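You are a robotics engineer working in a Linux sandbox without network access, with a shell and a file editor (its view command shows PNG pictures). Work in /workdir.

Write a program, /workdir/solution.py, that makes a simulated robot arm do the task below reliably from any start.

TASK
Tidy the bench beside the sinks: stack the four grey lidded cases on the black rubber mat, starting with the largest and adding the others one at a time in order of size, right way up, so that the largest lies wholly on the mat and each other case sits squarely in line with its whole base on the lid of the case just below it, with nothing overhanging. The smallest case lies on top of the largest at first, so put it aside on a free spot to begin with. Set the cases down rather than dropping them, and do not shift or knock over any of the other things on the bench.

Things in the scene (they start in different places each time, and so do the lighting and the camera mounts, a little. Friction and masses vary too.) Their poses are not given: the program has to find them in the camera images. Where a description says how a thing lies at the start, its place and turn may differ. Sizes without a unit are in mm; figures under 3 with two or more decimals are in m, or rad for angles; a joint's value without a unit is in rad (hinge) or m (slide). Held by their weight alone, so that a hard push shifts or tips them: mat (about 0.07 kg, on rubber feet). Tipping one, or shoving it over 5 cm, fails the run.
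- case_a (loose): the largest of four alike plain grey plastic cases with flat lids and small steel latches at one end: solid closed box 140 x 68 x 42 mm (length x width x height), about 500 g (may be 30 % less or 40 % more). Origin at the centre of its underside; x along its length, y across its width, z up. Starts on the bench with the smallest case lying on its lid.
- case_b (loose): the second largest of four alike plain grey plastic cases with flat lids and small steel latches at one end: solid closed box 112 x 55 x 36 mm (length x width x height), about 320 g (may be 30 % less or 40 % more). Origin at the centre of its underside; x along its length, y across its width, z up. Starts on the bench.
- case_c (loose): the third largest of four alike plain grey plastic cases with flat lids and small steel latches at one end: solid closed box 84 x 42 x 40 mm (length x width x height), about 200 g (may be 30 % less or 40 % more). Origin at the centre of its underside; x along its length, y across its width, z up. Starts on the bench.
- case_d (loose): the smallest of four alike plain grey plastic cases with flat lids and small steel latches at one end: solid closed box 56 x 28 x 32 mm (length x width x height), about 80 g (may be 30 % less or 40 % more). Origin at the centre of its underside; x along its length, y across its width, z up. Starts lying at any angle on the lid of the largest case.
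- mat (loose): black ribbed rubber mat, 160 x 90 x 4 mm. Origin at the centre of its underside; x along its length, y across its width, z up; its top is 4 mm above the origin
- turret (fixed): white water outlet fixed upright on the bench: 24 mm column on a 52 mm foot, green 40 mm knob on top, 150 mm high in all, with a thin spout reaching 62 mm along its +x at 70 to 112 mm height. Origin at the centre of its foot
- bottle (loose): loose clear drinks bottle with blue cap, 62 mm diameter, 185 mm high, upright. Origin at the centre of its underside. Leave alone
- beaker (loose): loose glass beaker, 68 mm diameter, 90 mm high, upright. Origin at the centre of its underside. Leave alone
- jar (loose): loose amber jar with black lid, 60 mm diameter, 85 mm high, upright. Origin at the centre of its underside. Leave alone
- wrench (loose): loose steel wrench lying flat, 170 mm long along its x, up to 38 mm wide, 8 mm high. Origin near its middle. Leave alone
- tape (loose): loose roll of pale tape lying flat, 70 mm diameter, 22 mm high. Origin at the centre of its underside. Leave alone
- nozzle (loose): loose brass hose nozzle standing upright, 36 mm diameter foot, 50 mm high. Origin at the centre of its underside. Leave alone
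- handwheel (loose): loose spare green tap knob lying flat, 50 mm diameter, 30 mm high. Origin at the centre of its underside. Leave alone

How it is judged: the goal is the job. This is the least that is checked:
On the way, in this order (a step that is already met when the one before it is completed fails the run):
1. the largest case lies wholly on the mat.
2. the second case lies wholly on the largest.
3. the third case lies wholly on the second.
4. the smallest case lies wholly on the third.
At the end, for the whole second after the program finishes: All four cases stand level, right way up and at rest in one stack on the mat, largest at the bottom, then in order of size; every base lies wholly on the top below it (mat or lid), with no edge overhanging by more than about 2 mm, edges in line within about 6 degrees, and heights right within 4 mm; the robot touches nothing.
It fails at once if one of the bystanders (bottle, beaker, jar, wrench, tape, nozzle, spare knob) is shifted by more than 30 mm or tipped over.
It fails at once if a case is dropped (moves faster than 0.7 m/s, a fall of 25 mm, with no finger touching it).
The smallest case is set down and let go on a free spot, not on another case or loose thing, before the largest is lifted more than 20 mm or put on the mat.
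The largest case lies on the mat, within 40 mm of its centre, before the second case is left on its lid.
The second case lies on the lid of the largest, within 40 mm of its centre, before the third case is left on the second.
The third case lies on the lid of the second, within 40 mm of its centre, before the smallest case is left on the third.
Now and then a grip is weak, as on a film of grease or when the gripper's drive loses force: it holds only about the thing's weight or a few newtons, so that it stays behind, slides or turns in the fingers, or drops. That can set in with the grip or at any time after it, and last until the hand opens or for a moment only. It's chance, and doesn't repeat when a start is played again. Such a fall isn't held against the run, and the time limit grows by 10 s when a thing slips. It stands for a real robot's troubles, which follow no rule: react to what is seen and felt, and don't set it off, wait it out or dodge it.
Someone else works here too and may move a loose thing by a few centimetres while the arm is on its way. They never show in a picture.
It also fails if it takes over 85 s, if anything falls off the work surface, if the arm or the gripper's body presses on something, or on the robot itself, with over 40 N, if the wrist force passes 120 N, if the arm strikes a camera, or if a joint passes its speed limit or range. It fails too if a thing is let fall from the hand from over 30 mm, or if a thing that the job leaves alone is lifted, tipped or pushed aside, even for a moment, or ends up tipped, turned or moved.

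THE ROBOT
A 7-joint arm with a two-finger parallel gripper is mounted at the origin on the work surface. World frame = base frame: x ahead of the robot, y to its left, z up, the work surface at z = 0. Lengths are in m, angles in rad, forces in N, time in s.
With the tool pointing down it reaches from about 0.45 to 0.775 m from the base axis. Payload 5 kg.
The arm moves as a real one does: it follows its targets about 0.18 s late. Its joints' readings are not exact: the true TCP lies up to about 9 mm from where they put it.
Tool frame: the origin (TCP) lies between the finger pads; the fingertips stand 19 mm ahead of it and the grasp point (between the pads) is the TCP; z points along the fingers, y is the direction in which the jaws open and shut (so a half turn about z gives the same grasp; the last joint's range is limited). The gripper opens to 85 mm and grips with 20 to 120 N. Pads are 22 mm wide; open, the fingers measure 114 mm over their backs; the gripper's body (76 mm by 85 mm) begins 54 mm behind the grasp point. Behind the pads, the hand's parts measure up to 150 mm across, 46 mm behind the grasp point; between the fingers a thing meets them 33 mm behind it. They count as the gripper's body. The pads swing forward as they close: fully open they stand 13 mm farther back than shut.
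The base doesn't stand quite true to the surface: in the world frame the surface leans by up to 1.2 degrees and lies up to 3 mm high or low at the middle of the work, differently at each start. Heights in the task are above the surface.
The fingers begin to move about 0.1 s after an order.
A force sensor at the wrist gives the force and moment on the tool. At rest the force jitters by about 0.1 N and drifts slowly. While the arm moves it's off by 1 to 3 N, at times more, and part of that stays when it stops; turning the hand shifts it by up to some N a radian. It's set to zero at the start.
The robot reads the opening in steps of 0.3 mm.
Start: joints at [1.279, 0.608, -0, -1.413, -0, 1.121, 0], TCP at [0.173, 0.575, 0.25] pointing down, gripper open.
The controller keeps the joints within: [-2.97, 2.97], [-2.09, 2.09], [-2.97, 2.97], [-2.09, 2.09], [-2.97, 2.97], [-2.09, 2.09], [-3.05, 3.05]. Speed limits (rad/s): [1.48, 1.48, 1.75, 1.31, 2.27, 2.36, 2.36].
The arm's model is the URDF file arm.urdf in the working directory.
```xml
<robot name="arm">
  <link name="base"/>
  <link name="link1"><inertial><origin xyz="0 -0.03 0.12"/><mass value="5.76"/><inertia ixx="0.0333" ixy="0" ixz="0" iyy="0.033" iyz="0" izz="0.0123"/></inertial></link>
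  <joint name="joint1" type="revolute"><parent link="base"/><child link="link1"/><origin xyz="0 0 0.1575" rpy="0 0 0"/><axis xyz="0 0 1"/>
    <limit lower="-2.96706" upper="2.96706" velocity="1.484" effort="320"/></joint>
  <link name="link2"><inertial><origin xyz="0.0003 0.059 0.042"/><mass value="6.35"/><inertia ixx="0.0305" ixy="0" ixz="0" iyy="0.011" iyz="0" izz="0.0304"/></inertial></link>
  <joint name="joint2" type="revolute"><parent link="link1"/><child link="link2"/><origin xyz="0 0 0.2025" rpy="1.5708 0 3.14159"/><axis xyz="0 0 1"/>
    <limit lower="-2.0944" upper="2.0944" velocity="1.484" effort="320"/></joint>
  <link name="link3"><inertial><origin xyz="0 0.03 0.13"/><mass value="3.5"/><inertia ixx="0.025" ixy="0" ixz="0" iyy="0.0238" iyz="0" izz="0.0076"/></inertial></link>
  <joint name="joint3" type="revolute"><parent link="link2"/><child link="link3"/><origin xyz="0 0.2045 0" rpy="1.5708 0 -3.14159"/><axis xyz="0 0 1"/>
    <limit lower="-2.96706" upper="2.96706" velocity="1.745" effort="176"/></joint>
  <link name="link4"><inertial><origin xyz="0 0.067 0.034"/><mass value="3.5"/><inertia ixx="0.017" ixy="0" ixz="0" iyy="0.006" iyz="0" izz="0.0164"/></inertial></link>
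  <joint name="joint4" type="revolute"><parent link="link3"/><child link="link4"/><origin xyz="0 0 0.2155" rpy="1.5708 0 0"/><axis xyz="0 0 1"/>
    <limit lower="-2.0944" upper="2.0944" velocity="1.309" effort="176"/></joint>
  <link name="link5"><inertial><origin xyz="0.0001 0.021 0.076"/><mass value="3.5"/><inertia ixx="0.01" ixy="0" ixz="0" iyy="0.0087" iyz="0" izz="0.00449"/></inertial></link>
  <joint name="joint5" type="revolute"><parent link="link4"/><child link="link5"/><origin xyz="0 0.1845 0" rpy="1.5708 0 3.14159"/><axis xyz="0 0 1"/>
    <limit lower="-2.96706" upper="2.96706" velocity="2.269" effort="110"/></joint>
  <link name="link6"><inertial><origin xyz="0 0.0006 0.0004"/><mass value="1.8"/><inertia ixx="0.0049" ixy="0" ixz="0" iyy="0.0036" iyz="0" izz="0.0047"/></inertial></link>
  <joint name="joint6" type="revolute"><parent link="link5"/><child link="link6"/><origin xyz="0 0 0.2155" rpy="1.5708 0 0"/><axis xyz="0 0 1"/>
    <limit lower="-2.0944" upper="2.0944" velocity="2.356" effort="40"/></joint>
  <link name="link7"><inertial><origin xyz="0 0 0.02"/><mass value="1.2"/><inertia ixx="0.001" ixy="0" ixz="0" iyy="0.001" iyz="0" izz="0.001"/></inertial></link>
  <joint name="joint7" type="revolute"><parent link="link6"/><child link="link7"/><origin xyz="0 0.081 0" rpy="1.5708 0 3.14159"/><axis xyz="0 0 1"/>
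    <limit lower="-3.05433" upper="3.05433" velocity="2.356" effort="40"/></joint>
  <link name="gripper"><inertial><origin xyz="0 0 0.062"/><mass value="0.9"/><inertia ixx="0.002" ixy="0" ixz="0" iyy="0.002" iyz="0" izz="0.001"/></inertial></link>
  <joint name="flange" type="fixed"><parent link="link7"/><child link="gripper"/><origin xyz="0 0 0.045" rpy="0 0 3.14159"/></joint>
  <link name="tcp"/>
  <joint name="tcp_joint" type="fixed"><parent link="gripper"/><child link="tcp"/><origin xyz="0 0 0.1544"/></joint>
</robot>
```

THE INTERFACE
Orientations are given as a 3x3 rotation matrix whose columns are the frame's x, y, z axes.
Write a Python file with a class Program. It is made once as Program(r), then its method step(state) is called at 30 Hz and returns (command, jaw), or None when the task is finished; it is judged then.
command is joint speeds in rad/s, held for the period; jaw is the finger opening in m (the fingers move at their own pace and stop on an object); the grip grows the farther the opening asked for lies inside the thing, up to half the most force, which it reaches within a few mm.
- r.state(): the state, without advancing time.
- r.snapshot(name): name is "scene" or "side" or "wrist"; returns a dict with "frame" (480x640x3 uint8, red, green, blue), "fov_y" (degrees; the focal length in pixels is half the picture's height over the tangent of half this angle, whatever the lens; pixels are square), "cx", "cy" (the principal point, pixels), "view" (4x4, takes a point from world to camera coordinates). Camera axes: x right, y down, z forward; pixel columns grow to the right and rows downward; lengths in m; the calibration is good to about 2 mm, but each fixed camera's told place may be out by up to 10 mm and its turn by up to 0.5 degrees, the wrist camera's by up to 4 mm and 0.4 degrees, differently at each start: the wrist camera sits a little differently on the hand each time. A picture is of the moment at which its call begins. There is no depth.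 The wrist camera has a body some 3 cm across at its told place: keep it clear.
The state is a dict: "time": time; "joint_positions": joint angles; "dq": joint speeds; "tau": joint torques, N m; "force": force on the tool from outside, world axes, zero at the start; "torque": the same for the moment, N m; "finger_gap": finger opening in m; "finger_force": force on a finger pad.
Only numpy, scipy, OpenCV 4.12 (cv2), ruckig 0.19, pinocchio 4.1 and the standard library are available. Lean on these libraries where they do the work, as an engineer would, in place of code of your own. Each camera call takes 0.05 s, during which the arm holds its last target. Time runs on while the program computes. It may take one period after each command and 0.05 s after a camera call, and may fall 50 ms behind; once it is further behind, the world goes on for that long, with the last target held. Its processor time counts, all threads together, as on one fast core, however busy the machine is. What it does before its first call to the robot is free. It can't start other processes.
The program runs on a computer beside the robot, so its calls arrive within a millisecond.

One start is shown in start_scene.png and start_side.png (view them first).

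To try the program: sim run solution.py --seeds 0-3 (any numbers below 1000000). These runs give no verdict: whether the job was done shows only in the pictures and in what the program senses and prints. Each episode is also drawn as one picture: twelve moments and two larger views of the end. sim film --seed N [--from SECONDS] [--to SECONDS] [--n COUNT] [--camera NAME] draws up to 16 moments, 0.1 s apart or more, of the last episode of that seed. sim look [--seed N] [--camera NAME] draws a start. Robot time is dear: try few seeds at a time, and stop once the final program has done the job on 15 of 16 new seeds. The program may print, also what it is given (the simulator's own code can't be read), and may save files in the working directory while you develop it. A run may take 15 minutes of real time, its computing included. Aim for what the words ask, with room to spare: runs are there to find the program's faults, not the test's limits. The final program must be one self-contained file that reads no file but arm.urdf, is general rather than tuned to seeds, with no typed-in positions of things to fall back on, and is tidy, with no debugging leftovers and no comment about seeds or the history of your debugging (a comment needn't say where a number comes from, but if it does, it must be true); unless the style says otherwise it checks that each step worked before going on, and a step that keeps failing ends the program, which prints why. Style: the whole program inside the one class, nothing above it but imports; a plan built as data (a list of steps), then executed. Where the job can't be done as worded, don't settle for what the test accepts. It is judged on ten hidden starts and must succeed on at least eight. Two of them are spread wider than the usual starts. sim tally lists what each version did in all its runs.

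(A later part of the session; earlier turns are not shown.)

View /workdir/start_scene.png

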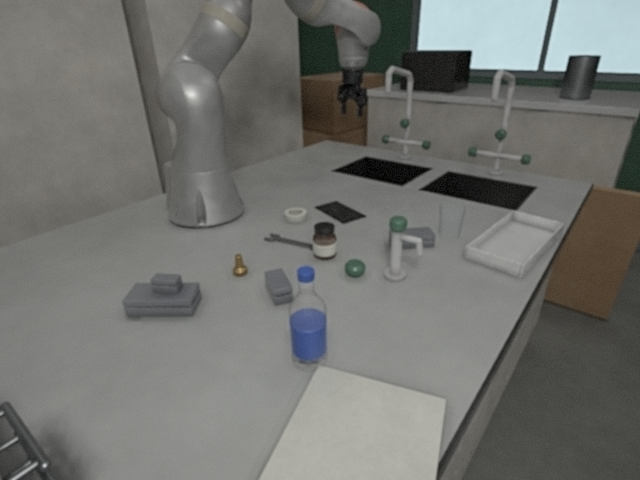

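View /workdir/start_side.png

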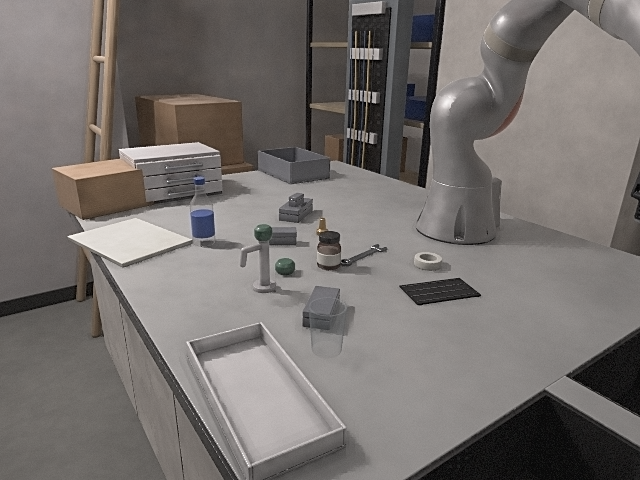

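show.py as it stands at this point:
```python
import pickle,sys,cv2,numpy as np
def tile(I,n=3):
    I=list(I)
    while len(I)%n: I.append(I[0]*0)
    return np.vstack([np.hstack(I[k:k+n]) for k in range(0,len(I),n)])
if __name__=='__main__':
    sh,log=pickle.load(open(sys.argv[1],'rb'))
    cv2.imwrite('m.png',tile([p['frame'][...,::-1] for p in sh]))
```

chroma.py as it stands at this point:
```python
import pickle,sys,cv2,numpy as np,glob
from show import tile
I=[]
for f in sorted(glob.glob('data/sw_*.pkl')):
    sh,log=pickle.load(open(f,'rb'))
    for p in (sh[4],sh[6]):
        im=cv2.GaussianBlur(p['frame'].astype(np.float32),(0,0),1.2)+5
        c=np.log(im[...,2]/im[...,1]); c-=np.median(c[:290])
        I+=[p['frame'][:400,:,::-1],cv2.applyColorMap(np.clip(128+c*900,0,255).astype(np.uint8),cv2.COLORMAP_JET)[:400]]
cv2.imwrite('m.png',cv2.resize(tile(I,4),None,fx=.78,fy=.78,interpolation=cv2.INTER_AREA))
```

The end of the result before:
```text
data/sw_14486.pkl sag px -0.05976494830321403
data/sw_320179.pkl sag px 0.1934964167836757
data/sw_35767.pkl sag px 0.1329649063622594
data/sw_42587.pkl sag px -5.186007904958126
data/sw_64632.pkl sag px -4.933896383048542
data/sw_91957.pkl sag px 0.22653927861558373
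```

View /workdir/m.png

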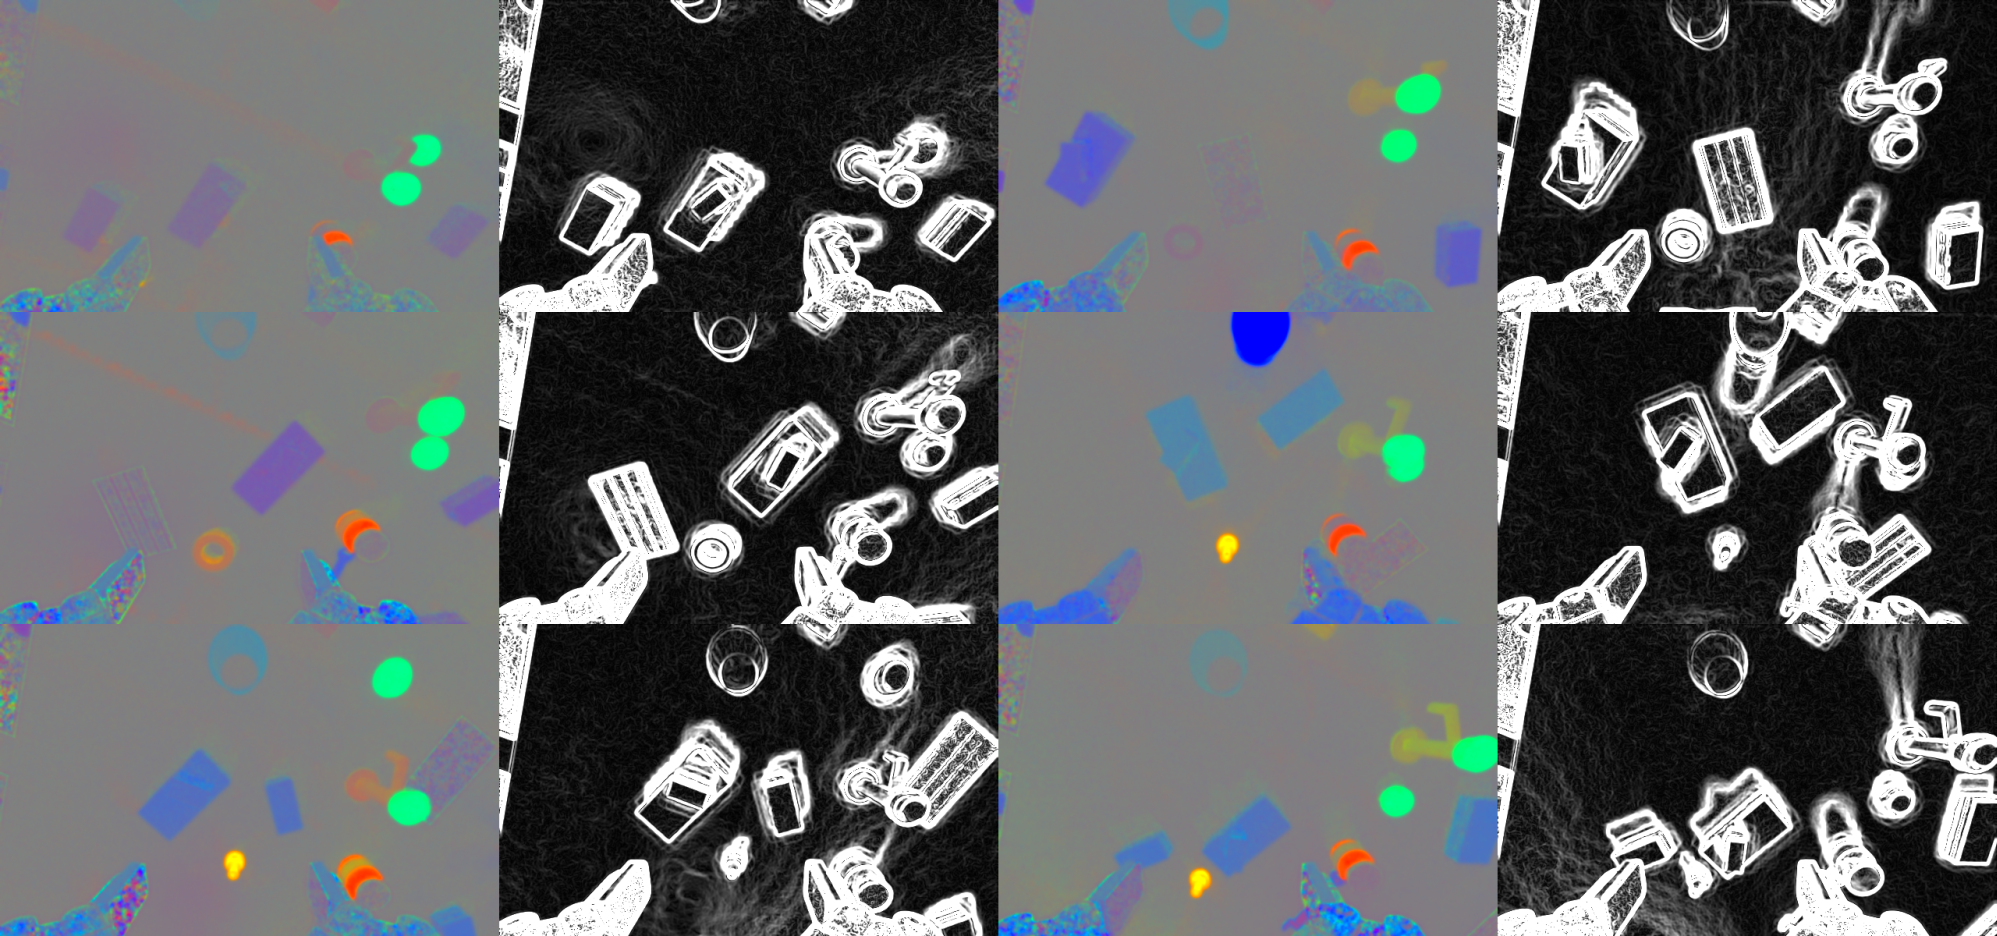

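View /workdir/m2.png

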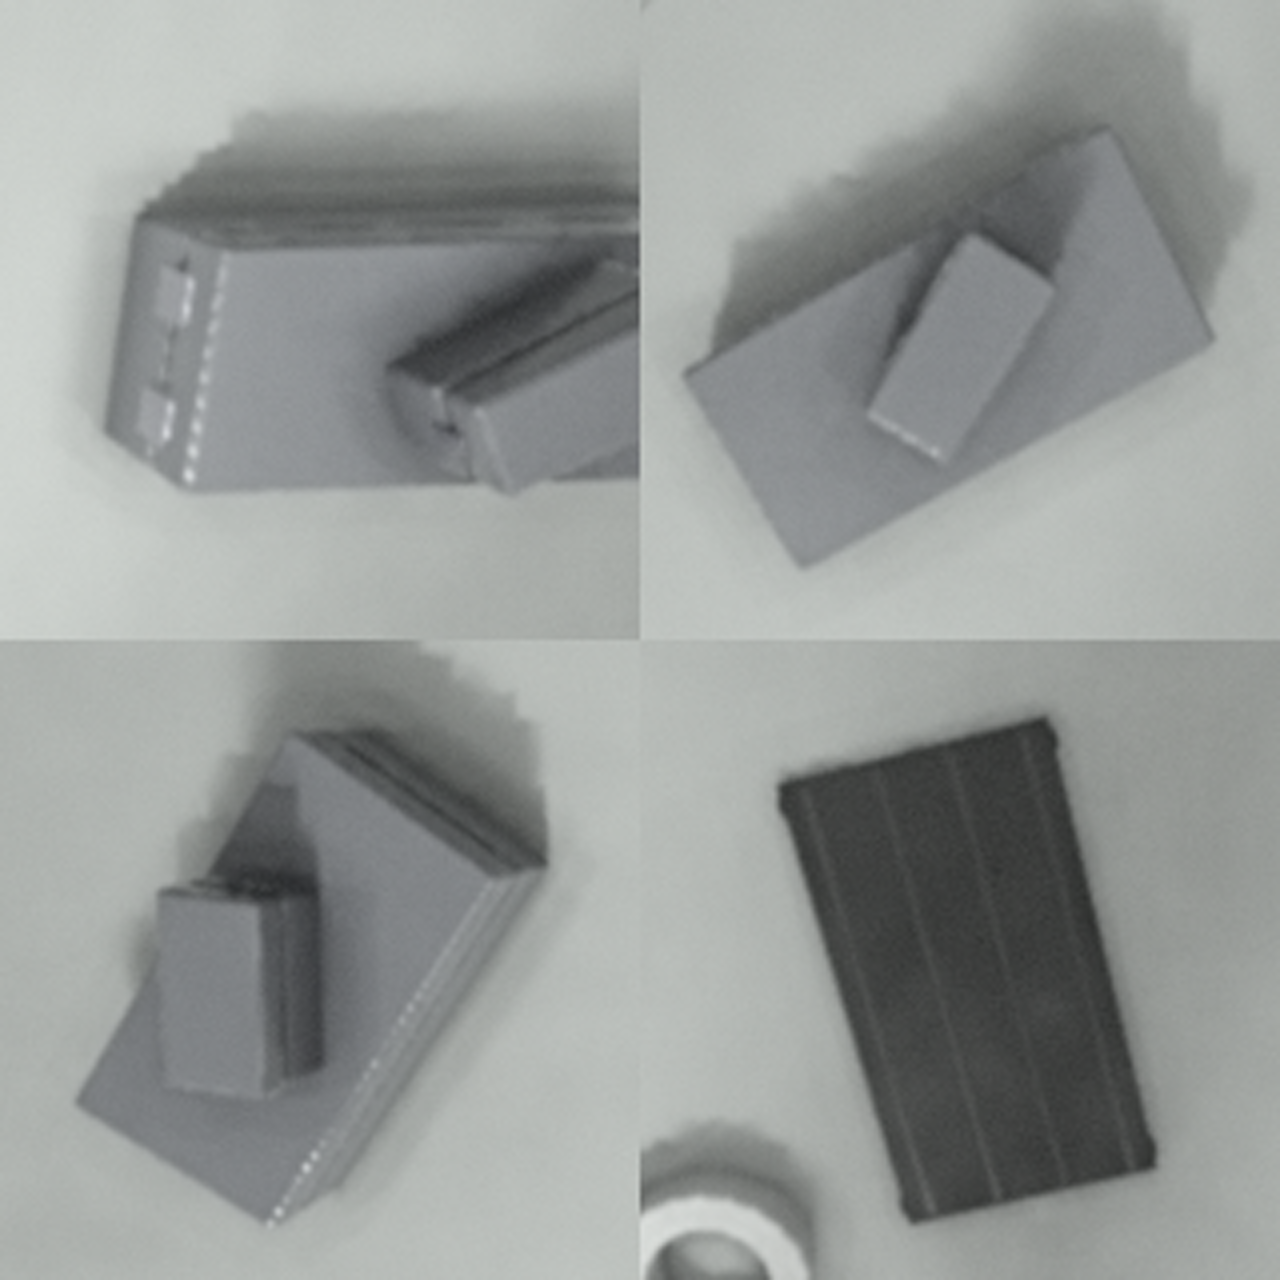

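```bash
cd /workdir; mkdir -p parts; cat > parts/vision.py <<'E'
    # ------------------------------------------------------------------ pictures

    @staticmethod
    def project(shot, points):
        """Pixel coordinates of world points."""
        p = points @ shot["P"][:, :3].T + shot["P"][:, 3]
        return p[..., :2] / np.maximum(p[..., 2:], 1e-3)

    @staticmethod
    def unproject(shot, pixels, z):
        """World points at height z that are seen at the given pixels."""
        rays = np.insert(pixels, 2, 1.0, axis=-1) @ np.linalg.inv(shot["P"][:, :3]).T
        return shot["eye"] + rays * (z - shot["eye"][2]) / rays[..., 2:]

    @staticmethod
    def sample(image, pixels):
        """Interpolated image values at any array of pixels; zero outside the image."""
        grid = pixels.reshape(len(pixels), -1, 2).astype(np.float32)
        values = cv2.remap(image, grid, None, cv2.INTER_LINEAR)
        return values.reshape(pixels.shape[:-1] + image.shape[2:])

    def develop(self, picture):
        """Turn a raw picture into a shot: projection, brightness, tint and their gradients."""
        height = len(picture["frame"])
        focal = height / 2 / np.tan(np.radians(picture["fov_y"]) / 2)
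        lens = np.array([[focal, 0, picture["cx"]], [0, focal, picture["cy"]], [0, 0, 1]])
        view = np.asarray(picture["view"])
        rgb = picture["frame"].astype(np.float32)
        grey = cv2.cvtColor(rgb, cv2.COLOR_RGB2GRAY)
        grey = cv2.GaussianBlur(grey / np.percentile(grey[::8, ::8], 75), (0, 0), 0.9)
        red, green, blue = cv2.split(cv2.log(cv2.GaussianBlur(rgb, (0, 0), 1.5) + 30))
        tint = cv2.merge([blue - (red + green) / 2, green - red])
        tint -= np.median(tint[::8, ::8][grey[::8, ::8] > 0.95], axis=0)
        features = cv2.merge([grey, 3 * tint[..., 0], 2 * tint[..., 1]])
        return {"P": lens @ view[:3], "eye": np.linalg.inv(view)[:3, 3], "grey": grey, "tint": tint,
                "du": cv2.Sobel(features, -1, 1, 0, scale=0.125),
                "dv": cv2.Sobel(features, -1, 0, 1, scale=0.125),
                "clear": np.ones_like(grey)}

    def mask_box(self, shot, pose, low, high):
        """Mark the part of a shot that a box hides."""
        corners = np.array(list(itertools.product(*zip(low, high))))
        pixels = self.project(shot, corners @ pose[:3, :3].T + pose[:3, 3])
        cv2.fillConvexPoly(shot["clear"], cv2.convexHull(pixels.round().astype(np.int32)), 0)

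    def mask_hand(self, shot, tool, gap):
        tips = self.fingertip_lead(gap) + 0.004
        self.mask_box(shot, tool, (-0.02, -0.08, -0.07), (0.026, 0.08, -0.036))
        for side in (-1, 1):
            inner, outer = side * (gap / 2 - 0.003), side * (gap / 2 + 0.02)
            self.mask_box(shot, tool, (-0.015, inner, -0.04), (0.015, outer, tips))
            self.mask_box(shot, tool, (-0.02, inner, -0.06), (0.024, outer + side * 0.02, -0.022))

    def mask_case(self, shot, name, pose):
        length, width, height = self.SIZE[name]
        half = np.array([length, width]) / 2 + 0.0015
        self.mask_box(shot, pose, (*-half, -height), (*half, 0))

    # ------------------------------------------------------------------ box fitting

    def wireframe(self, name):
        """Points along a box's edges, with each edge's direction and its two face normals."""
        size = np.array(self.SIZE[name])
        axes, rows = np.eye(3), []
        for along, i, j in ((0, 1, 2), (1, 0, 2), (2, 0, 1)):
            count = int(size[along] / (0.012 if along == 2 else 0.003))
            for a, b, t in itertools.product((-1, 1), (-1, 1), np.linspace(-1, 1, count + 2)[1:-1]):
                point = (t * axes[along] + a * axes[i] + b * axes[j] - axes[2]) * size / 2
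                rows.append((point, axes[along], a * axes[i], b * axes[j]))
        return np.array(rows).transpose(1, 0, 2)

    def outline(self, shot, name, poses):
        """Edge points of posed boxes: world place, pixel, image normal, if exposed, if in sight."""
        points, along, face_a, face_b = self.wires[name]
        turn, place = poses[:, :3, :3].transpose(0, 2, 1), poses[:, None, :3, 3]
        world = points @ turn + place
        sight = shot["eye"] - world
        sight /= np.linalg.norm(sight, axis=-1, keepdims=True)
        facing_a, facing_b = ((face @ turn * sight).sum(-1) for face in (face_a, face_b))
        exposed = (facing_a > 0) != (facing_b > 0)
        if name != "mat":
            exposed |= (facing_a > 0.15) & (face_b[:, 2] > 0)
        pixels = self.project(shot, world)
        tangent = self.project(shot, world + 0.001 * along @ turn) - pixels
        tangent /= np.linalg.norm(tangent, axis=-1, keepdims=True) + 1e-9
        in_sight = exposed & (self.sample(shot["clear"], pixels) > 0.99)
        return world, pixels, tangent[..., ::-1] * (1, -1), exposed, in_sight

    def edge_response(self, shot, pixels, normals):
        """Gradient across an expected edge, and how much (0 to 1) it looks like that edge."""
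        du, dv = self.sample(shot["du"], pixels), self.sample(shot["dv"], pixels)
        nu, nv = normals[..., :1], normals[..., 1:]
        across, along = ((du * nu + dv * nv) ** 2).sum(-1), ((du * nv - dv * nu) ** 2).sum(-1)
        return np.sqrt(across), across / (across + 5 * along + 0.006 ** 2)

    def corner_guesses(self, shot, name, z):
        """Level poses, top at height z, that put a corner where two straight edges meet squarely."""
        if "segments" not in shot:
            lines = self.line_finder.detect(cv2.convertScaleAbs(shot["grey"], alpha=220))[0]
            shot["segments"] = np.zeros((0, 2, 2)) if lines is None else lines.reshape(-1, 2, 2)
        ends = self.unproject(shot, shot["segments"].astype(float), z)
        ends = ends[..., 0] + 1j * ends[..., 1]
        ends = ends[abs(ends[:, 1] - ends[:, 0]) > 0.007]
        middle, span = ends.mean(1), abs(ends[:, 1] - ends[:, 0])
        heading = (ends[:, 1] - ends[:, 0]) / span
        offset = (middle[None] - middle[:, None]) / heading[:, None]
        i, j = np.nonzero((abs((heading[None] / heading[:, None]).real) < 0.2)
                          & (span[:, None] > span[None])
                          & (abs(offset.real) < span[:, None] / 2 + 0.025)
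                          & (abs(offset.imag) < span[None] / 2 + 0.025))
        corner = middle[i] + offset[i, j].real * heading[i]
        first = -np.sign(offset[i, j].real) * heading[i]
        second = 1j * np.sign(offset[i, j].imag) * heading[i]
        length, width, _ = self.SIZE[name]
        long_side, short_side = np.r_[first, second], np.r_[second, first]
        centres = np.r_[corner, corner] + (long_side * length + short_side * width) / 2
        poses = [self.level_pose((c.real, c.imag, z), yaw) for c, yaw in zip(centres, np.angle(long_side))]
        return np.reshape(poses, (-1, 4, 4))

    def fit(self, shot, name, guess, slack):
        """Pull a box onto the nearest image edges; slack is the doubt in its six degrees of freedom.

        Returns the pose, the share of its visible outline that lies on edges, and the share in sight.
        """
        pose, moved = guess.copy(), np.zeros(6)
        for reach in (5.0, 4.0, 3.0, 2.0, 2.0):
            world, pixels, normals, exposed, seen = (a[0] for a in self.outline(shot, name, pose[None]))
            if seen.sum() < 12:
                return pose, 0.0, 0.0
            world, pixels, normals = world[seen], pixels[seen], normals[seen]
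            steps = np.arange(-reach - 0.5, reach + 0.6, 0.5)
            across, likeness = self.edge_response(
                shot, pixels[:, None] + steps[:, None] * normals[:, None], normals[:, None])
            before, here, after = across[:, :-2], across[:, 1:-1], across[:, 2:]
            merit = ((here >= before) & (here > after)) * likeness[:, 1:-1]
            best = (merit * here ** 0.25 * np.exp(-0.5 * (steps[1:-1] / reach) ** 2)).argmax(1)
            pick = np.arange(len(best)), best
            miss, merit = steps[1:-1][best], merit[pick]
            axes = pose[:3, :3].T[:, None]
            motions = np.concatenate([axes + 0 * world, np.cross(axes, world - pose[:3, 3])])
            jacobian = ((self.project(shot, world + 1e-4 * motions) - pixels) * normals).sum(-1).T / 1e-4
            change = np.zeros(6)
            for scale in (reach, reach / 2, reach / 3):
                weight = 0.2 * merit / (1 + ((miss - jacobian @ change) / scale) ** 2) ** 2
                change = np.linalg.solve((jacobian.T * weight) @ jacobian + np.diag(slack ** -2.0),
                                         (jacobian.T * weight) @ miss - moved / slack ** 2)
            moved += change
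            pose = pose @ pin.exp6(change).homogeneous
        on_edge = merit * np.exp(-0.5 * ((miss - jacobian @ change) / 1.2) ** 2)
        return pose, on_edge.mean(), seen.sum() / exposed.sum()

    def colour_match(self, shot, name, poses):
        """How well (0 to 1) the tops of posed boxes have the mat's black or the cases' blue-grey."""
        spots = np.array(list(itertools.product(np.linspace(-0.44, 0.44, 8), np.linspace(-0.4, 0.4, 4), [0])))
        world = (spots * self.SIZE[name]) @ poses[:, :3, :3].transpose(0, 2, 1) + poses[:, None, :3, 3]
        pixels = self.project(shot, world)
        clear, grey, tint = (self.sample(shot[key], pixels) for key in ("clear", "grey", "tint"))
        if name == "mat":
            match = grey < 0.55
        else:
            match = (grey > 0.35) * (abs(tint).max(-1) < 0.17) * np.clip(0.6 + tint[..., 0] / 0.04, 0, 1)
        return (match * clear).sum(1) / (clear.sum(1) + 1e-3)

    def detect(self, shot, name, expected, radius, slack, least_in_sight):
        """Sightings (score, pose, share in sight) of a box near an expected pose, best first."""
        poses = np.concatenate([expected[None], self.corner_guesses(shot, name, expected[2, 3])])
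        poses = poses[np.linalg.norm(poses[:, :2, 3] - expected[:2, 3], axis=1) < radius]
        _, pixels, normals, exposed, seen = self.outline(shot, name, poses)
        rough = (self.edge_response(shot, pixels, normals)[1] * seen).sum(1) / (seen.sum(1) + 5)
        rough *= self.colour_match(shot, name, poses) * (seen.sum(1) > least_in_sight * exposed.sum(1))
        starts = []
        for k in np.argsort(-rough):
            if rough[k] < 0.3 or len(starts) == 5:
                break
            if all(self.distance(poses[k], other) > 0.002 for other in starts):
                starts.append(poses[k])
        sightings = []
        for start in starts + [expected]:
            pose, score, in_sight = self.fit(shot, name, start, slack)
            score *= self.colour_match(shot, name, pose[None])[0]
            if score > self.GOOD_FIT and in_sight > least_in_sight:
                sightings.append((score, pose, in_sight))
        return sorted(sightings, key=lambda sighting: -sighting[0])

E
cat > parts/geom.py <<'E'
    # ------------------------------------------------------------------ geometry

    @staticmethod
    def level_pose(place, yaw=0.0):
        c, s = np.cos(yaw), np.sin(yaw)
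        return np.array([[c, -s, 0, place[0]], [s, c, 0, place[1]], [0, 0, 1, place[2]], [0, 0, 0, 1]])

    @staticmethod
    def yaw_of(pose):
        return np.arctan2(pose[1, 0], pose[0, 0])

    @staticmethod
    def distance(pose, other):
        """Horizontal distance between two poses."""
        return np.linalg.norm(pose[:2, 3] - other[:2, 3])

    def fingertip_lead(self, gap):
        """How far the fingertips stand ahead of the TCP at a given opening."""
        return 0.019 - 0.013 * (gap / self.OPEN) ** 2

E
cat > t2.py <<'E'
import pickle,sys,cv2,numpy as np,glob,itertools,time,pinocchio as pin
from show import tile
np.set_printoptions(precision=3,suppress=True,linewidth=200)
exec('''class P:
    OPEN=.085; GOOD_FIT=.45
    SIZE={"mat":(.16,.09,.004),"case_a":(.14,.068,.042),"case_b":(.112,.055,.036),"case_c":(.084,.042,.04),"case_d":(.056,.028,.032)}
'''+open('parts/vision.py').read()+open('parts/geom.py').read())
s=P(); s.wires={n:s.wireframe(n) for n in s.SIZE}; s.line_finder=cv2.createLineSegmentDetector(cv2.LSD_REFINE_STD,.8,.6,1.0)
m=pin.buildModelFromUrdf('arm.urdf'); d=m.createData()
I=[]
for f in sorted(glob.glob('data/sw_*.pkl')):
    sh,log=pickle.load(open(f,'rb')); print(f); out=[]; t=time.process_time()
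    for k,p in enumerate(sh[3:]):
        S=s.develop(p); pin.framesForwardKinematics(m,d,p['st']['joint_positions']); s.mask_hand(S,d.oMf[m.getFrameId('tcp')].homogeneous,.085)
        im=p['frame'][...,::-1].copy(); im[S['clear']==0,2]=120
        for n,col in zip(s.SIZE,[(255,255,0),(0,0,255),(0,255,0),(255,0,0),(0,255,255)]):
            z=s.SIZE[n][2]+(.042 if n=='case_d' else 0)
            R=s.detect(S,n,s.level_pose((0,0,z)),.9,np.array([.02,.02,.008,.002,.002,.2]),.55)
            last=[]
            for sc,T,v in R:
                if any(s.distance(T,o)<.01 for o in last): continue
                last.append(T); out.append(f'{n} v{k} {sc:.2f} {v:.2f} {T[:3,3]-[0,0,z]} {np.degrees(s.yaw_of(T))%180:.1f}')
                _,px,_,_,se=s.outline(S,n,T[None])
                for u in px[se].round().astype(int): im[u[1],u[0]]=col
        I.append(im)
    print('\n'.join(sorted(out)),time.process_time()-t)
cv2.imwrite('m.png',tile(I[:9]))
E
python3 t2.py
```

View /workdir/m.png

```text
data/sw_14486.pkl
case_a v0 0.48 0.85 [ 0.453  0.272 -0.003] 168.3
case_a v0 0.66 0.81 [ 0.45   0.256 -0.002] 168.3
case_a v1 0.49 0.57 [ 0.546 -0.142  0.002] 173.0
case_a v1 0.51 0.94 [ 0.451  0.255 -0.002] 168.3
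case_a v3 0.49 1.00 [ 0.57  -0.407  0.004] 28.6
case_a v3 0.53 1.00 [ 0.566 -0.397  0.016] 28.9
case_a v4 0.54 1.00 [ 0.551 -0.42   0.012] 28.6
case_b v0 0.45 1.00 [0.364 0.425 0.003] 167.7
case_b v0 0.46 0.79 [0.465 0.26  0.   ] 168.7
case_b v0 0.47 0.79 [0.437 0.266 0.001] 168.5
case_b v0 0.52 1.00 [0.35  0.427 0.001] 168.3
case_b v1 0.59 0.59 [ 0.35   0.425 -0.002] 169.0
case_b v1 0.61 0.70 [ 0.558 -0.158  0.001] 172.0
case_b v3 0.47 1.00 [ 0.573 -0.386 -0.013] 28.9
case_b v4 0.47 1.00 [ 0.548 -0.44  -0.007] 28.5
case_b v4 0.50 1.00 [ 0.532 -0.412 -0.006] 28.5
case_c v0 0.50 0.92 [0.479 0.264 0.001] 168.2
case_c v0 0.59 0.58 [0.4   0.258 0.   ] 78.0
case_c v0 0.60 0.78 [0.425 0.275 0.001] 168.2
case_c v1 0.48 1.00 [ 0.588 -0.17  -0.004] 173.0
case_c v1 0.51 1.00 [ 0.573 -0.159 -0.005] 172.5
case_c v1 0.73 1.00 [ 0.572 -0.17  -0.006] 172.5
case_c v2 0.62 1.00 [ 0.574 -0.166  0.001] 173.9
case_c v3 0.46 1.00 [ 0.586 -0.38  -0.007] 29.1
case_c v3 0.60 1.00 [ 0.572 -0.165 -0.007] 172.6
case_c v4 0.48 1.00 [ 0.532 -0.443 -0.001] 28.6
case_c v4 0.67 1.00 [ 0.575 -0.166 -0.005] 173.4
case_d v0 0.50 0.64 [0.404 0.289 0.   ] 77.7
case_d v0 0.53 0.80 [0.421 0.3   0.001] 166.9
case_d v0 0.64 0.80 [0.474 0.251 0.   ] 152.0
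case_d v1 0.47 1.00 [ 0.475  0.249 -0.004] 149.2
case_d v4 0.46 1.00 [ 0.524 -0.466 -0.   ] 28.7
mat v0 0.53 0.70 [0.151 0.675 0.   ] 89.6
mat v0 0.59 0.99 [ 0.152  0.633 -0.   ] 179.4
mat v0 0.60 0.65 [0.119 0.668 0.001] 89.2
mat v2 0.85 0.56 [ 0.568 -0.422  0.003] 28.9
mat v2 0.94 0.60 [ 0.561 -0.41   0.003] 28.5
mat v3 0.93 1.00 [ 0.561 -0.412  0.007] 28.6
mat v4 0.87 1.00 [ 0.56  -0.414  0.007] 28.6 1.381234203
data/sw_320179.pkl
case_a v0 0.56 1.00 [ 0.467  0.445 -0.003] 165.2
case_a v0 0.84 1.00 [ 0.45   0.449 -0.002] 165.2
case_a v1 0.48 1.00 [0.467 0.443 0.003] 164.8
case_a v1 0.65 1.00 [0.452 0.448 0.001] 164.6
case_a v2 0.50 0.92 [ 0.535 -0.192  0.002] 33.9
case_a v2 0.50 1.00 [ 0.549 -0.198 -0.009] 33.4
case_a v2 0.55 0.86 [ 0.522 -0.201  0.002] 33.9
case_a v4 0.47 0.89 [ 0.528 -0.223  0.001] 33.9
case_a v4 0.47 0.95 [ 0.555 -0.206  0.002] 33.6
case_b v0 0.46 1.00 [0.466 0.452 0.   ] 166.2
case_b v0 0.47 1.00 [ 0.437  0.459 -0.   ] 165.9
case_b v0 0.51 1.00 [0.434 0.446 0.   ] 165.2
case_b v0 0.51 1.00 [0.462 0.439 0.001] 164.8
case_b v1 0.65 0.73 [ 0.546 -0.196 -0.004] 33.4
case_b v1 0.86 0.66 [ 0.536 -0.202 -0.003] 33.3
case_b v2 0.47 1.00 [ 0.554 -0.2    0.   ] 33.0
case_b v2 0.55 1.00 [ 0.55  -0.189  0.008] 33.5
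case_b v2 0.65 1.00 [ 0.538 -0.2    0.002] 34.8
case_b v3 0.49 1.00 [ 0.545 -0.197 -0.004] 33.2
case_b v3 0.69 1.00 [ 0.536 -0.202 -0.003] 33.1
case_b v4 0.59 0.88 [ 0.526 -0.21  -0.001] 32.8
case_b v4 0.75 0.92 [ 0.537 -0.204 -0.   ] 33.2
case_c v0 0.47 1.00 [0.405 0.47  0.001] 74.8
case_c v0 0.47 1.00 [0.42  0.444 0.   ] 165.3
case_c v0 0.47 1.00 [0.5   0.445 0.   ] 74.4
case_c v0 0.49 1.00 [ 0.474  0.43  -0.001] 164.7
case_c v1 0.46 1.00 [ 0.473  0.428 -0.001] 164.2
case_c v1 0.56 0.64 [ 0.53  -0.202  0.004] 33.9
case_c v1 0.59 0.84 [ 0.551 -0.187  0.004] 33.5
case_c v2 0.53 1.00 [ 0.553 -0.196  0.002] 32.8
case_c v3 0.56 1.00 [ 0.469 -0.461 -0.004] 53.9
case_c v3 0.76 1.00 [ 0.461 -0.473 -0.003] 54.6
case_c v4 0.54 1.00 [ 0.53  -0.218  0.001] 33.4
case_c v4 0.79 1.00 [ 0.462 -0.471 -0.004] 53.8
case_d v0 0.81 1.00 [ 0.456  0.451 -0.002] 15.4
case_d v1 0.53 1.00 [ 0.495  0.405 -0.   ] 165.0
case_d v1 0.55 0.91 [ 0.558 -0.136 -0.001] 32.6
case_d v1 0.55 1.00 [ 0.512  0.415 -0.001] 74.8
case_d v1 0.62 1.00 [ 0.574 -0.132  0.001] 123.2
case_d v1 0.72 1.00 [ 0.455  0.452 -0.003] 14.4
case_d v2 0.46 0.55 [ 0.495 -0.407  0.   ] 60.5
case_d v2 0.54 0.60 [0.515 0.369 0.   ] 165.2
case_d v3 0.47 1.00 [ 0.477 -0.444  0.   ] 53.5
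case_d v4 0.46 0.79 [ 0.497 -0.248 -0.   ] 123.4
mat v0 0.64 0.63 [ 0.111  0.668 -0.001] 89.9
mat v0 0.96 0.67 [ 0.498  0.22  -0.001] 36.9
mat v1 0.95 1.00 [0.5   0.22  0.003] 36.9
mat v2 0.94 0.74 [0.5   0.217 0.002] 37.0 1.194620745
data/sw_35767.pkl
case_a v0 0.63 1.00 [ 0.579  0.173 -0.006] 160.3
case_a v0 0.68 0.92 [ 0.556  0.182 -0.005] 160.3
case_a v0 0.78 0.96 [ 0.569  0.179 -0.002] 160.3
case_a v1 0.60 1.00 [0.596 0.172 0.001] 160.1
case_a v1 0.64 1.00 [0.583 0.177 0.001] 160.1
case_a v1 0.65 1.00 [0.559 0.185 0.001] 160.1
case_a v1 0.91 1.00 [ 0.571  0.181 -0.001] 160.1
case_a v2 0.54 1.00 [ 0.589  0.178 -0.004] 159.7
case_a v2 0.58 0.97 [ 0.564  0.188 -0.006] 159.7
case_a v2 0.68 1.00 [ 0.573  0.183 -0.002] 159.7
case_a v3 0.46 0.65 [ 0.406 -0.266  0.002] 121.1
case_a v3 0.50 0.59 [ 0.397 -0.251  0.001] 120.5
case_a v3 0.61 0.55 [ 0.389 -0.238  0.   ] 120.3
case_a v4 0.46 0.63 [ 0.414 -0.26  -0.001] 121.8
case_a v4 0.54 0.59 [ 0.388 -0.242  0.   ] 119.8
case_b v0 0.45 1.00 [0.557 0.189 0.002] 160.3
case_b v0 0.50 1.00 [ 0.564  0.206 -0.002] 160.1
case_b v0 0.51 0.67 [0.521 0.172 0.001] 69.4
case_b v1 0.46 1.00 [0.582 0.168 0.   ] 159.8
case_b v1 0.50 1.00 [0.555 0.178 0.   ] 160.0
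case_b v1 0.54 0.73 [ 0.664 -0.155 -0.005] 148.9
case_b v3 0.57 0.64 [ 0.399 -0.247  0.   ] 120.0
case_b v4 0.55 0.71 [ 0.668 -0.161 -0.001] 151.8
case_b v4 0.60 0.83 [ 0.415 -0.274  0.001] 121.0
case_b v4 0.79 0.67 [ 0.4   -0.249  0.002] 120.4
case_c v0 0.49 0.94 [0.526 0.205 0.001] 69.8
case_c v0 0.52 1.00 [0.6   0.183 0.001] 160.1
case_c v0 0.57 1.00 [0.547 0.202 0.002] 160.4
case_c v0 0.58 0.80 [0.52  0.189 0.001] 69.8
case_c v1 0.54 1.00 [ 0.527  0.203 -0.003] 69.7
case_c v1 0.79 0.82 [ 0.651 -0.152 -0.007] 149.4
case_c v2 0.54 1.00 [ 0.639 -0.141  0.   ] 149.6
case_c v2 0.77 1.00 [ 0.652 -0.15  -0.002] 149.6
case_c v3 0.51 0.80 [ 0.413 -0.256  0.   ] 120.0
case_c v3 0.53 0.62 [0.6   0.158 0.001] 160.1
case_c v3 0.70 1.00 [ 0.656 -0.149 -0.008] 149.2
case_c v4 0.60 0.80 [ 0.402 -0.266  0.001] 120.8
case_c v4 0.61 0.81 [ 0.413 -0.26   0.001] 120.1
case_c v4 0.85 0.76 [ 0.658 -0.151 -0.003] 149.9
case_d v0 0.46 1.00 [0.532 0.233 0.   ] 159.9
case_d v0 0.47 0.99 [0.514 0.224 0.   ] 69.5
case_d v0 0.48 1.00 [ 0.602  0.208 -0.   ] 158.3
case_d v0 0.75 1.00 [ 0.579  0.176 -0.001] 175.1
case_d v1 0.50 1.00 [ 0.641 -0.1    0.001] 150.7
case_d v1 0.61 1.00 [0.622 0.167 0.002] 69.2
case_d v1 0.65 1.00 [ 0.581  0.175 -0.006] 174.8
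case_d v2 0.52 1.00 [ 0.628  0.146 -0.   ] 69.5
case_d v2 0.57 1.00 [ 0.583  0.179 -0.002] 175.2
case_d v2 0.57 1.00 [ 0.661 -0.146  0.002] 149.5
case_d v3 0.46 0.76 [ 0.435 -0.283  0.   ] 29.9
case_d v3 0.48 1.00 [0.607 0.104 0.   ] 160.2
case_d v4 0.48 1.00 [ 0.629 -0.217  0.002] 148.3
mat v0 0.94 1.00 [0.397 0.368 0.005] 39.0
mat v1 0.56 0.81 [0.405 0.361 0.005] 39.4
mat v1 0.80 0.80 [ 0.395  0.372 -0.01 ] 39.0 1.4316886350000004
data/sw_42587.pkl
case_a v0 0.56 0.82 [ 0.669  0.185 -0.007] 149.3
case_a v0 0.61 1.00 [0.55  0.312 0.006] 42.8
case_a v0 0.67 0.76 [ 0.684  0.176 -0.007] 149.3
case_a v1 0.47 1.00 [ 0.653  0.185 -0.007] 148.9
case_a v1 0.68 1.00 [0.55  0.313 0.007] 44.3
case_a v2 0.47 0.94 [0.539 0.309 0.001] 44.6
case_a v2 0.62 0.89 [0.549 0.317 0.004] 45.0
case_b v0 0.57 1.00 [0.654 0.191 0.005] 149.3
case_b v0 0.79 0.85 [0.666 0.184 0.006] 149.3
case_b v1 0.56 1.00 [0.65  0.194 0.005] 149.4
case_b v1 0.87 1.00 [0.667 0.184 0.005] 149.2
case_b v2 0.67 1.00 [0.667 0.186 0.003] 149.6
case_c v0 0.49 1.00 [ 0.584  0.349 -0.   ] 134.2
case_c v0 0.51 1.00 [ 0.658  0.195 -0.   ] 149.1
case_c v2 0.47 0.61 [0.812 0.237 0.   ] 83.7
case_c v2 0.58 1.00 [ 0.682  0.186 -0.003] 149.5
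case_c v3 0.57 0.61 [ 0.401 -0.284 -0.002] 6.4
case_c v4 0.55 0.86 [ 0.384 -0.288 -0.002] 7.1
case_d v0 0.51 1.00 [0.637 0.229 0.   ] 150.0
case_d v0 0.57 1.00 [0.561 0.362 0.001] 43.4
case_d v0 0.77 1.00 [0.553 0.317 0.   ] 165.2
case_d v1 0.50 1.00 [ 0.551  0.321 -0.   ] 164.8
case_d v1 0.50 1.00 [0.589 0.349 0.   ] 133.8
case_d v1 0.51 1.00 [ 0.596  0.341 -0.   ] 133.9
case_d v1 0.51 1.00 [ 0.63   0.207 -0.   ] 59.9
case_d v2 0.62 1.00 [ 0.546  0.33  -0.003] 166.2
case_d v3 0.54 0.63 [ 0.431 -0.287 -0.   ] 7.3
case_d v3 0.59 0.60 [ 0.416 -0.279 -0.   ] 7.4
mat v0 0.54 1.00 [0.325 0.633 0.   ] 179.8
mat v0 0.56 0.96 [ 0.141  0.634 -0.001] 0.0
mat v0 0.58 1.00 [ 0.36   0.668 -0.001] 89.8
mat v0 0.62 0.62 [ 0.106  0.669 -0.001] 90.3
mat v2 0.94 0.64 [ 0.486 -0.076 -0.   ] 157.5
mat v3 0.93 0.60 [ 0.487 -0.078  0.005] 157.8 1.5067991909999998
data/sw_64632.pkl
case_a v0 0.54 1.00 [ 0.475  0.309 -0.003] 156.8
case_a v0 0.60 1.00 [ 0.485  0.304 -0.004] 156.4
case_a v0 0.68 1.00 [ 0.496  0.3   -0.003] 156.6
case_a v1 0.76 1.00 [0.493 0.305 0.004] 156.3
case_a v2 0.55 0.72 [0.504 0.303 0.002] 156.0
case_a v2 0.67 0.67 [0.494 0.307 0.002] 156.0
case_a v4 0.47 0.60 [ 0.381 -0.261  0.   ] 137.1
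case_a v4 0.47 0.87 [ 0.441 -0.267 -0.003] 48.0
case_a v4 0.48 0.85 [ 0.432 -0.258 -0.   ] 47.5
case_b v0 0.46 0.62 [0.531 0.136 0.001] 36.2
case_b v0 0.50 1.00 [0.485 0.311 0.   ] 157.0
case_b v0 0.61 0.60 [0.524 0.148 0.005] 38.6
case_b v2 0.46 0.88 [0.517 0.291 0.002] 157.1
case_b v2 0.52 0.76 [0.5   0.299 0.   ] 157.1
case_b v3 0.48 0.88 [ 0.437 -0.26  -0.001] 47.4
case_b v3 0.61 0.84 [ 0.425 -0.273  0.001] 47.2
case_b v4 0.77 0.89 [ 0.427 -0.274  0.004] 47.8
case_c v0 0.52 0.71 [0.532 0.16  0.001] 37.6
case_c v0 0.86 0.73 [ 0.539  0.15  -0.001] 38.3
case_c v1 0.48 1.00 [ 0.548  0.161 -0.002] 38.2
case_c v1 0.76 1.00 [ 0.538  0.153 -0.001] 38.4
case_c v2 0.49 1.00 [ 0.549  0.28  -0.003] 67.9
case_c v2 0.50 0.94 [0.513 0.286 0.   ] 156.0
case_c v2 0.81 1.00 [0.539 0.156 0.   ] 38.4
case_c v3 0.55 0.89 [ 0.433 -0.259  0.001] 48.3
case_c v4 0.50 1.00 [ 0.411 -0.276 -0.006] 48.0
case_c v4 0.53 1.00 [ 0.422 -0.288  0.001] 47.4
case_c v4 0.55 0.89 [ 0.441 -0.266 -0.   ] 47.6
case_d v0 0.49 0.87 [0.538 0.191 0.001] 41.3
case_d v0 0.50 1.00 [0.513 0.306 0.   ] 90.9
case_d v0 0.58 0.88 [ 0.546  0.179 -0.002] 38.0
case_d v0 0.75 1.00 [ 0.514  0.292 -0.001] 90.6
case_d v1 0.51 1.00 [ 0.549  0.277 -0.   ] 65.1
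case_d v1 0.69 1.00 [ 0.511  0.296 -0.002] 91.6
case_d v2 0.47 1.00 [0.533 0.251 0.001] 158.2
case_d v2 0.50 1.00 [ 0.553  0.262 -0.001] 66.5
case_d v2 0.66 1.00 [0.511 0.299 0.001] 92.1
case_d v4 0.52 0.89 [ 0.454 -0.282  0.001] 47.1
mat v0 0.57 0.99 [0.362 0.667 0.   ] 89.6
mat v0 0.58 0.92 [0.136 0.635 0.   ] 179.4
mat v0 0.59 1.00 [ 0.327  0.633 -0.003] 179.4
mat v0 0.61 0.60 [0.102 0.67  0.001] 89.4
mat v1 0.71 0.98 [ 0.689 -0.076  0.001] 169.7
mat v2 0.94 1.00 [ 0.689 -0.076  0.006] 169.5
mat v3 0.95 1.00 [ 0.689 -0.078  0.007] 169.4 1.380333329
data/sw_91957.pkl
case_a v0 0.48 0.57 [0.328 0.304 0.001] 46.2
case_a v0 0.49 0.57 [0.338 0.294 0.001] 46.4
case_a v1 0.46 0.95 [0.48  0.184 0.006] 154.4
case_a v1 0.58 0.91 [0.469 0.188 0.003] 153.8
case_a v1 0.67 0.73 [ 0.644 -0.162  0.001] 21.8
case_a v2 0.53 0.65 [0.482 0.174 0.005] 156.5
case_a v2 0.63 0.57 [ 0.468  0.189 -0.005] 153.3
case_a v2 0.63 0.59 [0.47  0.178 0.008] 156.0
case_a v3 0.49 1.00 [ 0.64  -0.159 -0.006] 21.2
case_a v3 0.51 1.00 [ 0.629 -0.163 -0.005] 21.2
case_a v3 0.54 1.00 [ 0.644 -0.17  -0.007] 21.1
case_a v3 0.56 1.00 [ 0.633 -0.175 -0.006] 21.2
case_a v4 0.60 0.81 [ 0.639 -0.173 -0.011] 20.7
case_b v0 0.47 0.61 [ 0.49   0.198 -0.   ] 150.5
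case_b v0 0.47 1.00 [0.361 0.349 0.   ] 136.6
case_b v0 0.49 0.95 [0.379 0.332 0.001] 136.8
case_b v0 0.51 1.00 [ 0.37   0.339 -0.   ] 136.1
case_b v1 0.46 0.57 [ 0.662 -0.177 -0.001] 113.3
case_b v1 0.52 0.90 [ 0.624 -0.162 -0.001] 21.3
case_b v1 0.75 0.82 [ 0.627 -0.172 -0.002] 20.6
case_b v2 0.57 0.61 [ 0.476  0.177 -0.001] 154.7
case_b v2 0.58 0.57 [ 0.481  0.188 -0.   ] 154.4
case_b v2 0.73 1.00 [ 0.626 -0.174 -0.008] 20.8
case_b v3 0.46 1.00 [ 0.634 -0.182  0.001] 21.5
case_b v3 0.60 1.00 [ 0.651 -0.162  0.001] 21.0
case_b v3 0.66 1.00 [ 0.618 -0.175  0.001] 21.2
case_b v3 0.87 1.00 [ 0.63  -0.17   0.001] 21.2
case_b v4 0.70 1.00 [ 0.621 -0.175 -0.002] 21.0
case_b v4 0.89 0.87 [ 0.632 -0.17  -0.003] 21.1
case_c v0 0.53 1.00 [ 0.355  0.344 -0.003] 135.4
case_c v0 0.69 0.66 [0.496 0.185 0.002] 153.6
case_c v0 0.75 1.00 [ 0.366  0.333 -0.004] 135.5
case_c v1 0.50 0.61 [ 0.665 -0.167  0.   ] 112.5
case_c v1 0.53 0.66 [0.423 0.179 0.001] 16.3
case_c v1 0.59 0.61 [0.371 0.338 0.001] 132.2
case_c v2 0.49 0.91 [0.509 0.156 0.002] 64.6
case_c v2 0.55 0.71 [0.485 0.157 0.   ] 154.8
case_c v2 0.57 1.00 [ 0.639 -0.167  0.009] 20.8
case_c v3 0.48 1.00 [ 0.607 -0.186  0.   ] 21.3
case_c v3 0.55 1.00 [ 0.619 -0.181  0.   ] 21.5
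case_c v3 0.57 1.00 [ 0.645 -0.172  0.   ] 21.1
case_c v4 0.48 1.00 [ 0.622 -0.184 -0.001] 21.8
case_d v0 0.45 1.00 [0.387 0.343 0.   ] 134.6
case_d v0 0.54 0.84 [ 0.506  0.207 -0.001] 153.9
case_d v1 0.50 1.00 [ 0.644 -0.112  0.001] 20.7
case_d v1 0.53 0.71 [ 0.663 -0.12   0.   ] 113.3
case_d v1 0.68 0.81 [ 0.447  0.194 -0.001] 18.1
case_d v1 0.72 0.55 [0.396 0.318 0.001] 135.0
case_d v2 0.47 1.00 [ 0.667 -0.139  0.   ] 110.0
case_d v2 0.54 0.76 [ 0.511  0.14  -0.   ] 154.7
case_d v2 0.58 0.99 [ 0.531  0.151 -0.001] 64.7
case_d v3 0.52 1.00 [ 0.611 -0.198  0.   ] 21.2
case_d v3 0.54 1.00 [ 0.654 -0.182  0.   ] 20.9
case_d v4 0.50 1.00 [ 0.58  -0.212 -0.   ] 111.1
case_d v4 0.55 1.00 [ 0.588 -0.224 -0.   ] 21.9
case_d v4 0.60 1.00 [ 0.598 -0.22   0.   ] 21.3
mat v0 0.54 1.00 [0.329 0.63  0.005] 179.2
mat v0 0.57 1.00 [ 0.364  0.666 -0.001] 89.3
mat v0 0.58 0.97 [0.154 0.632 0.005] 179.4
mat v0 0.61 0.64 [0.115 0.668 0.001] 89.3
mat v2 0.92 0.80 [ 0.485 -0.369  0.004] 171.2
mat v3 0.86 1.00 [ 0.487 -0.371  0.006] 171.4
mat v4 0.92 1.00 [ 0.486 -0.374  0.003] 171.5 1.4065328040000002
```

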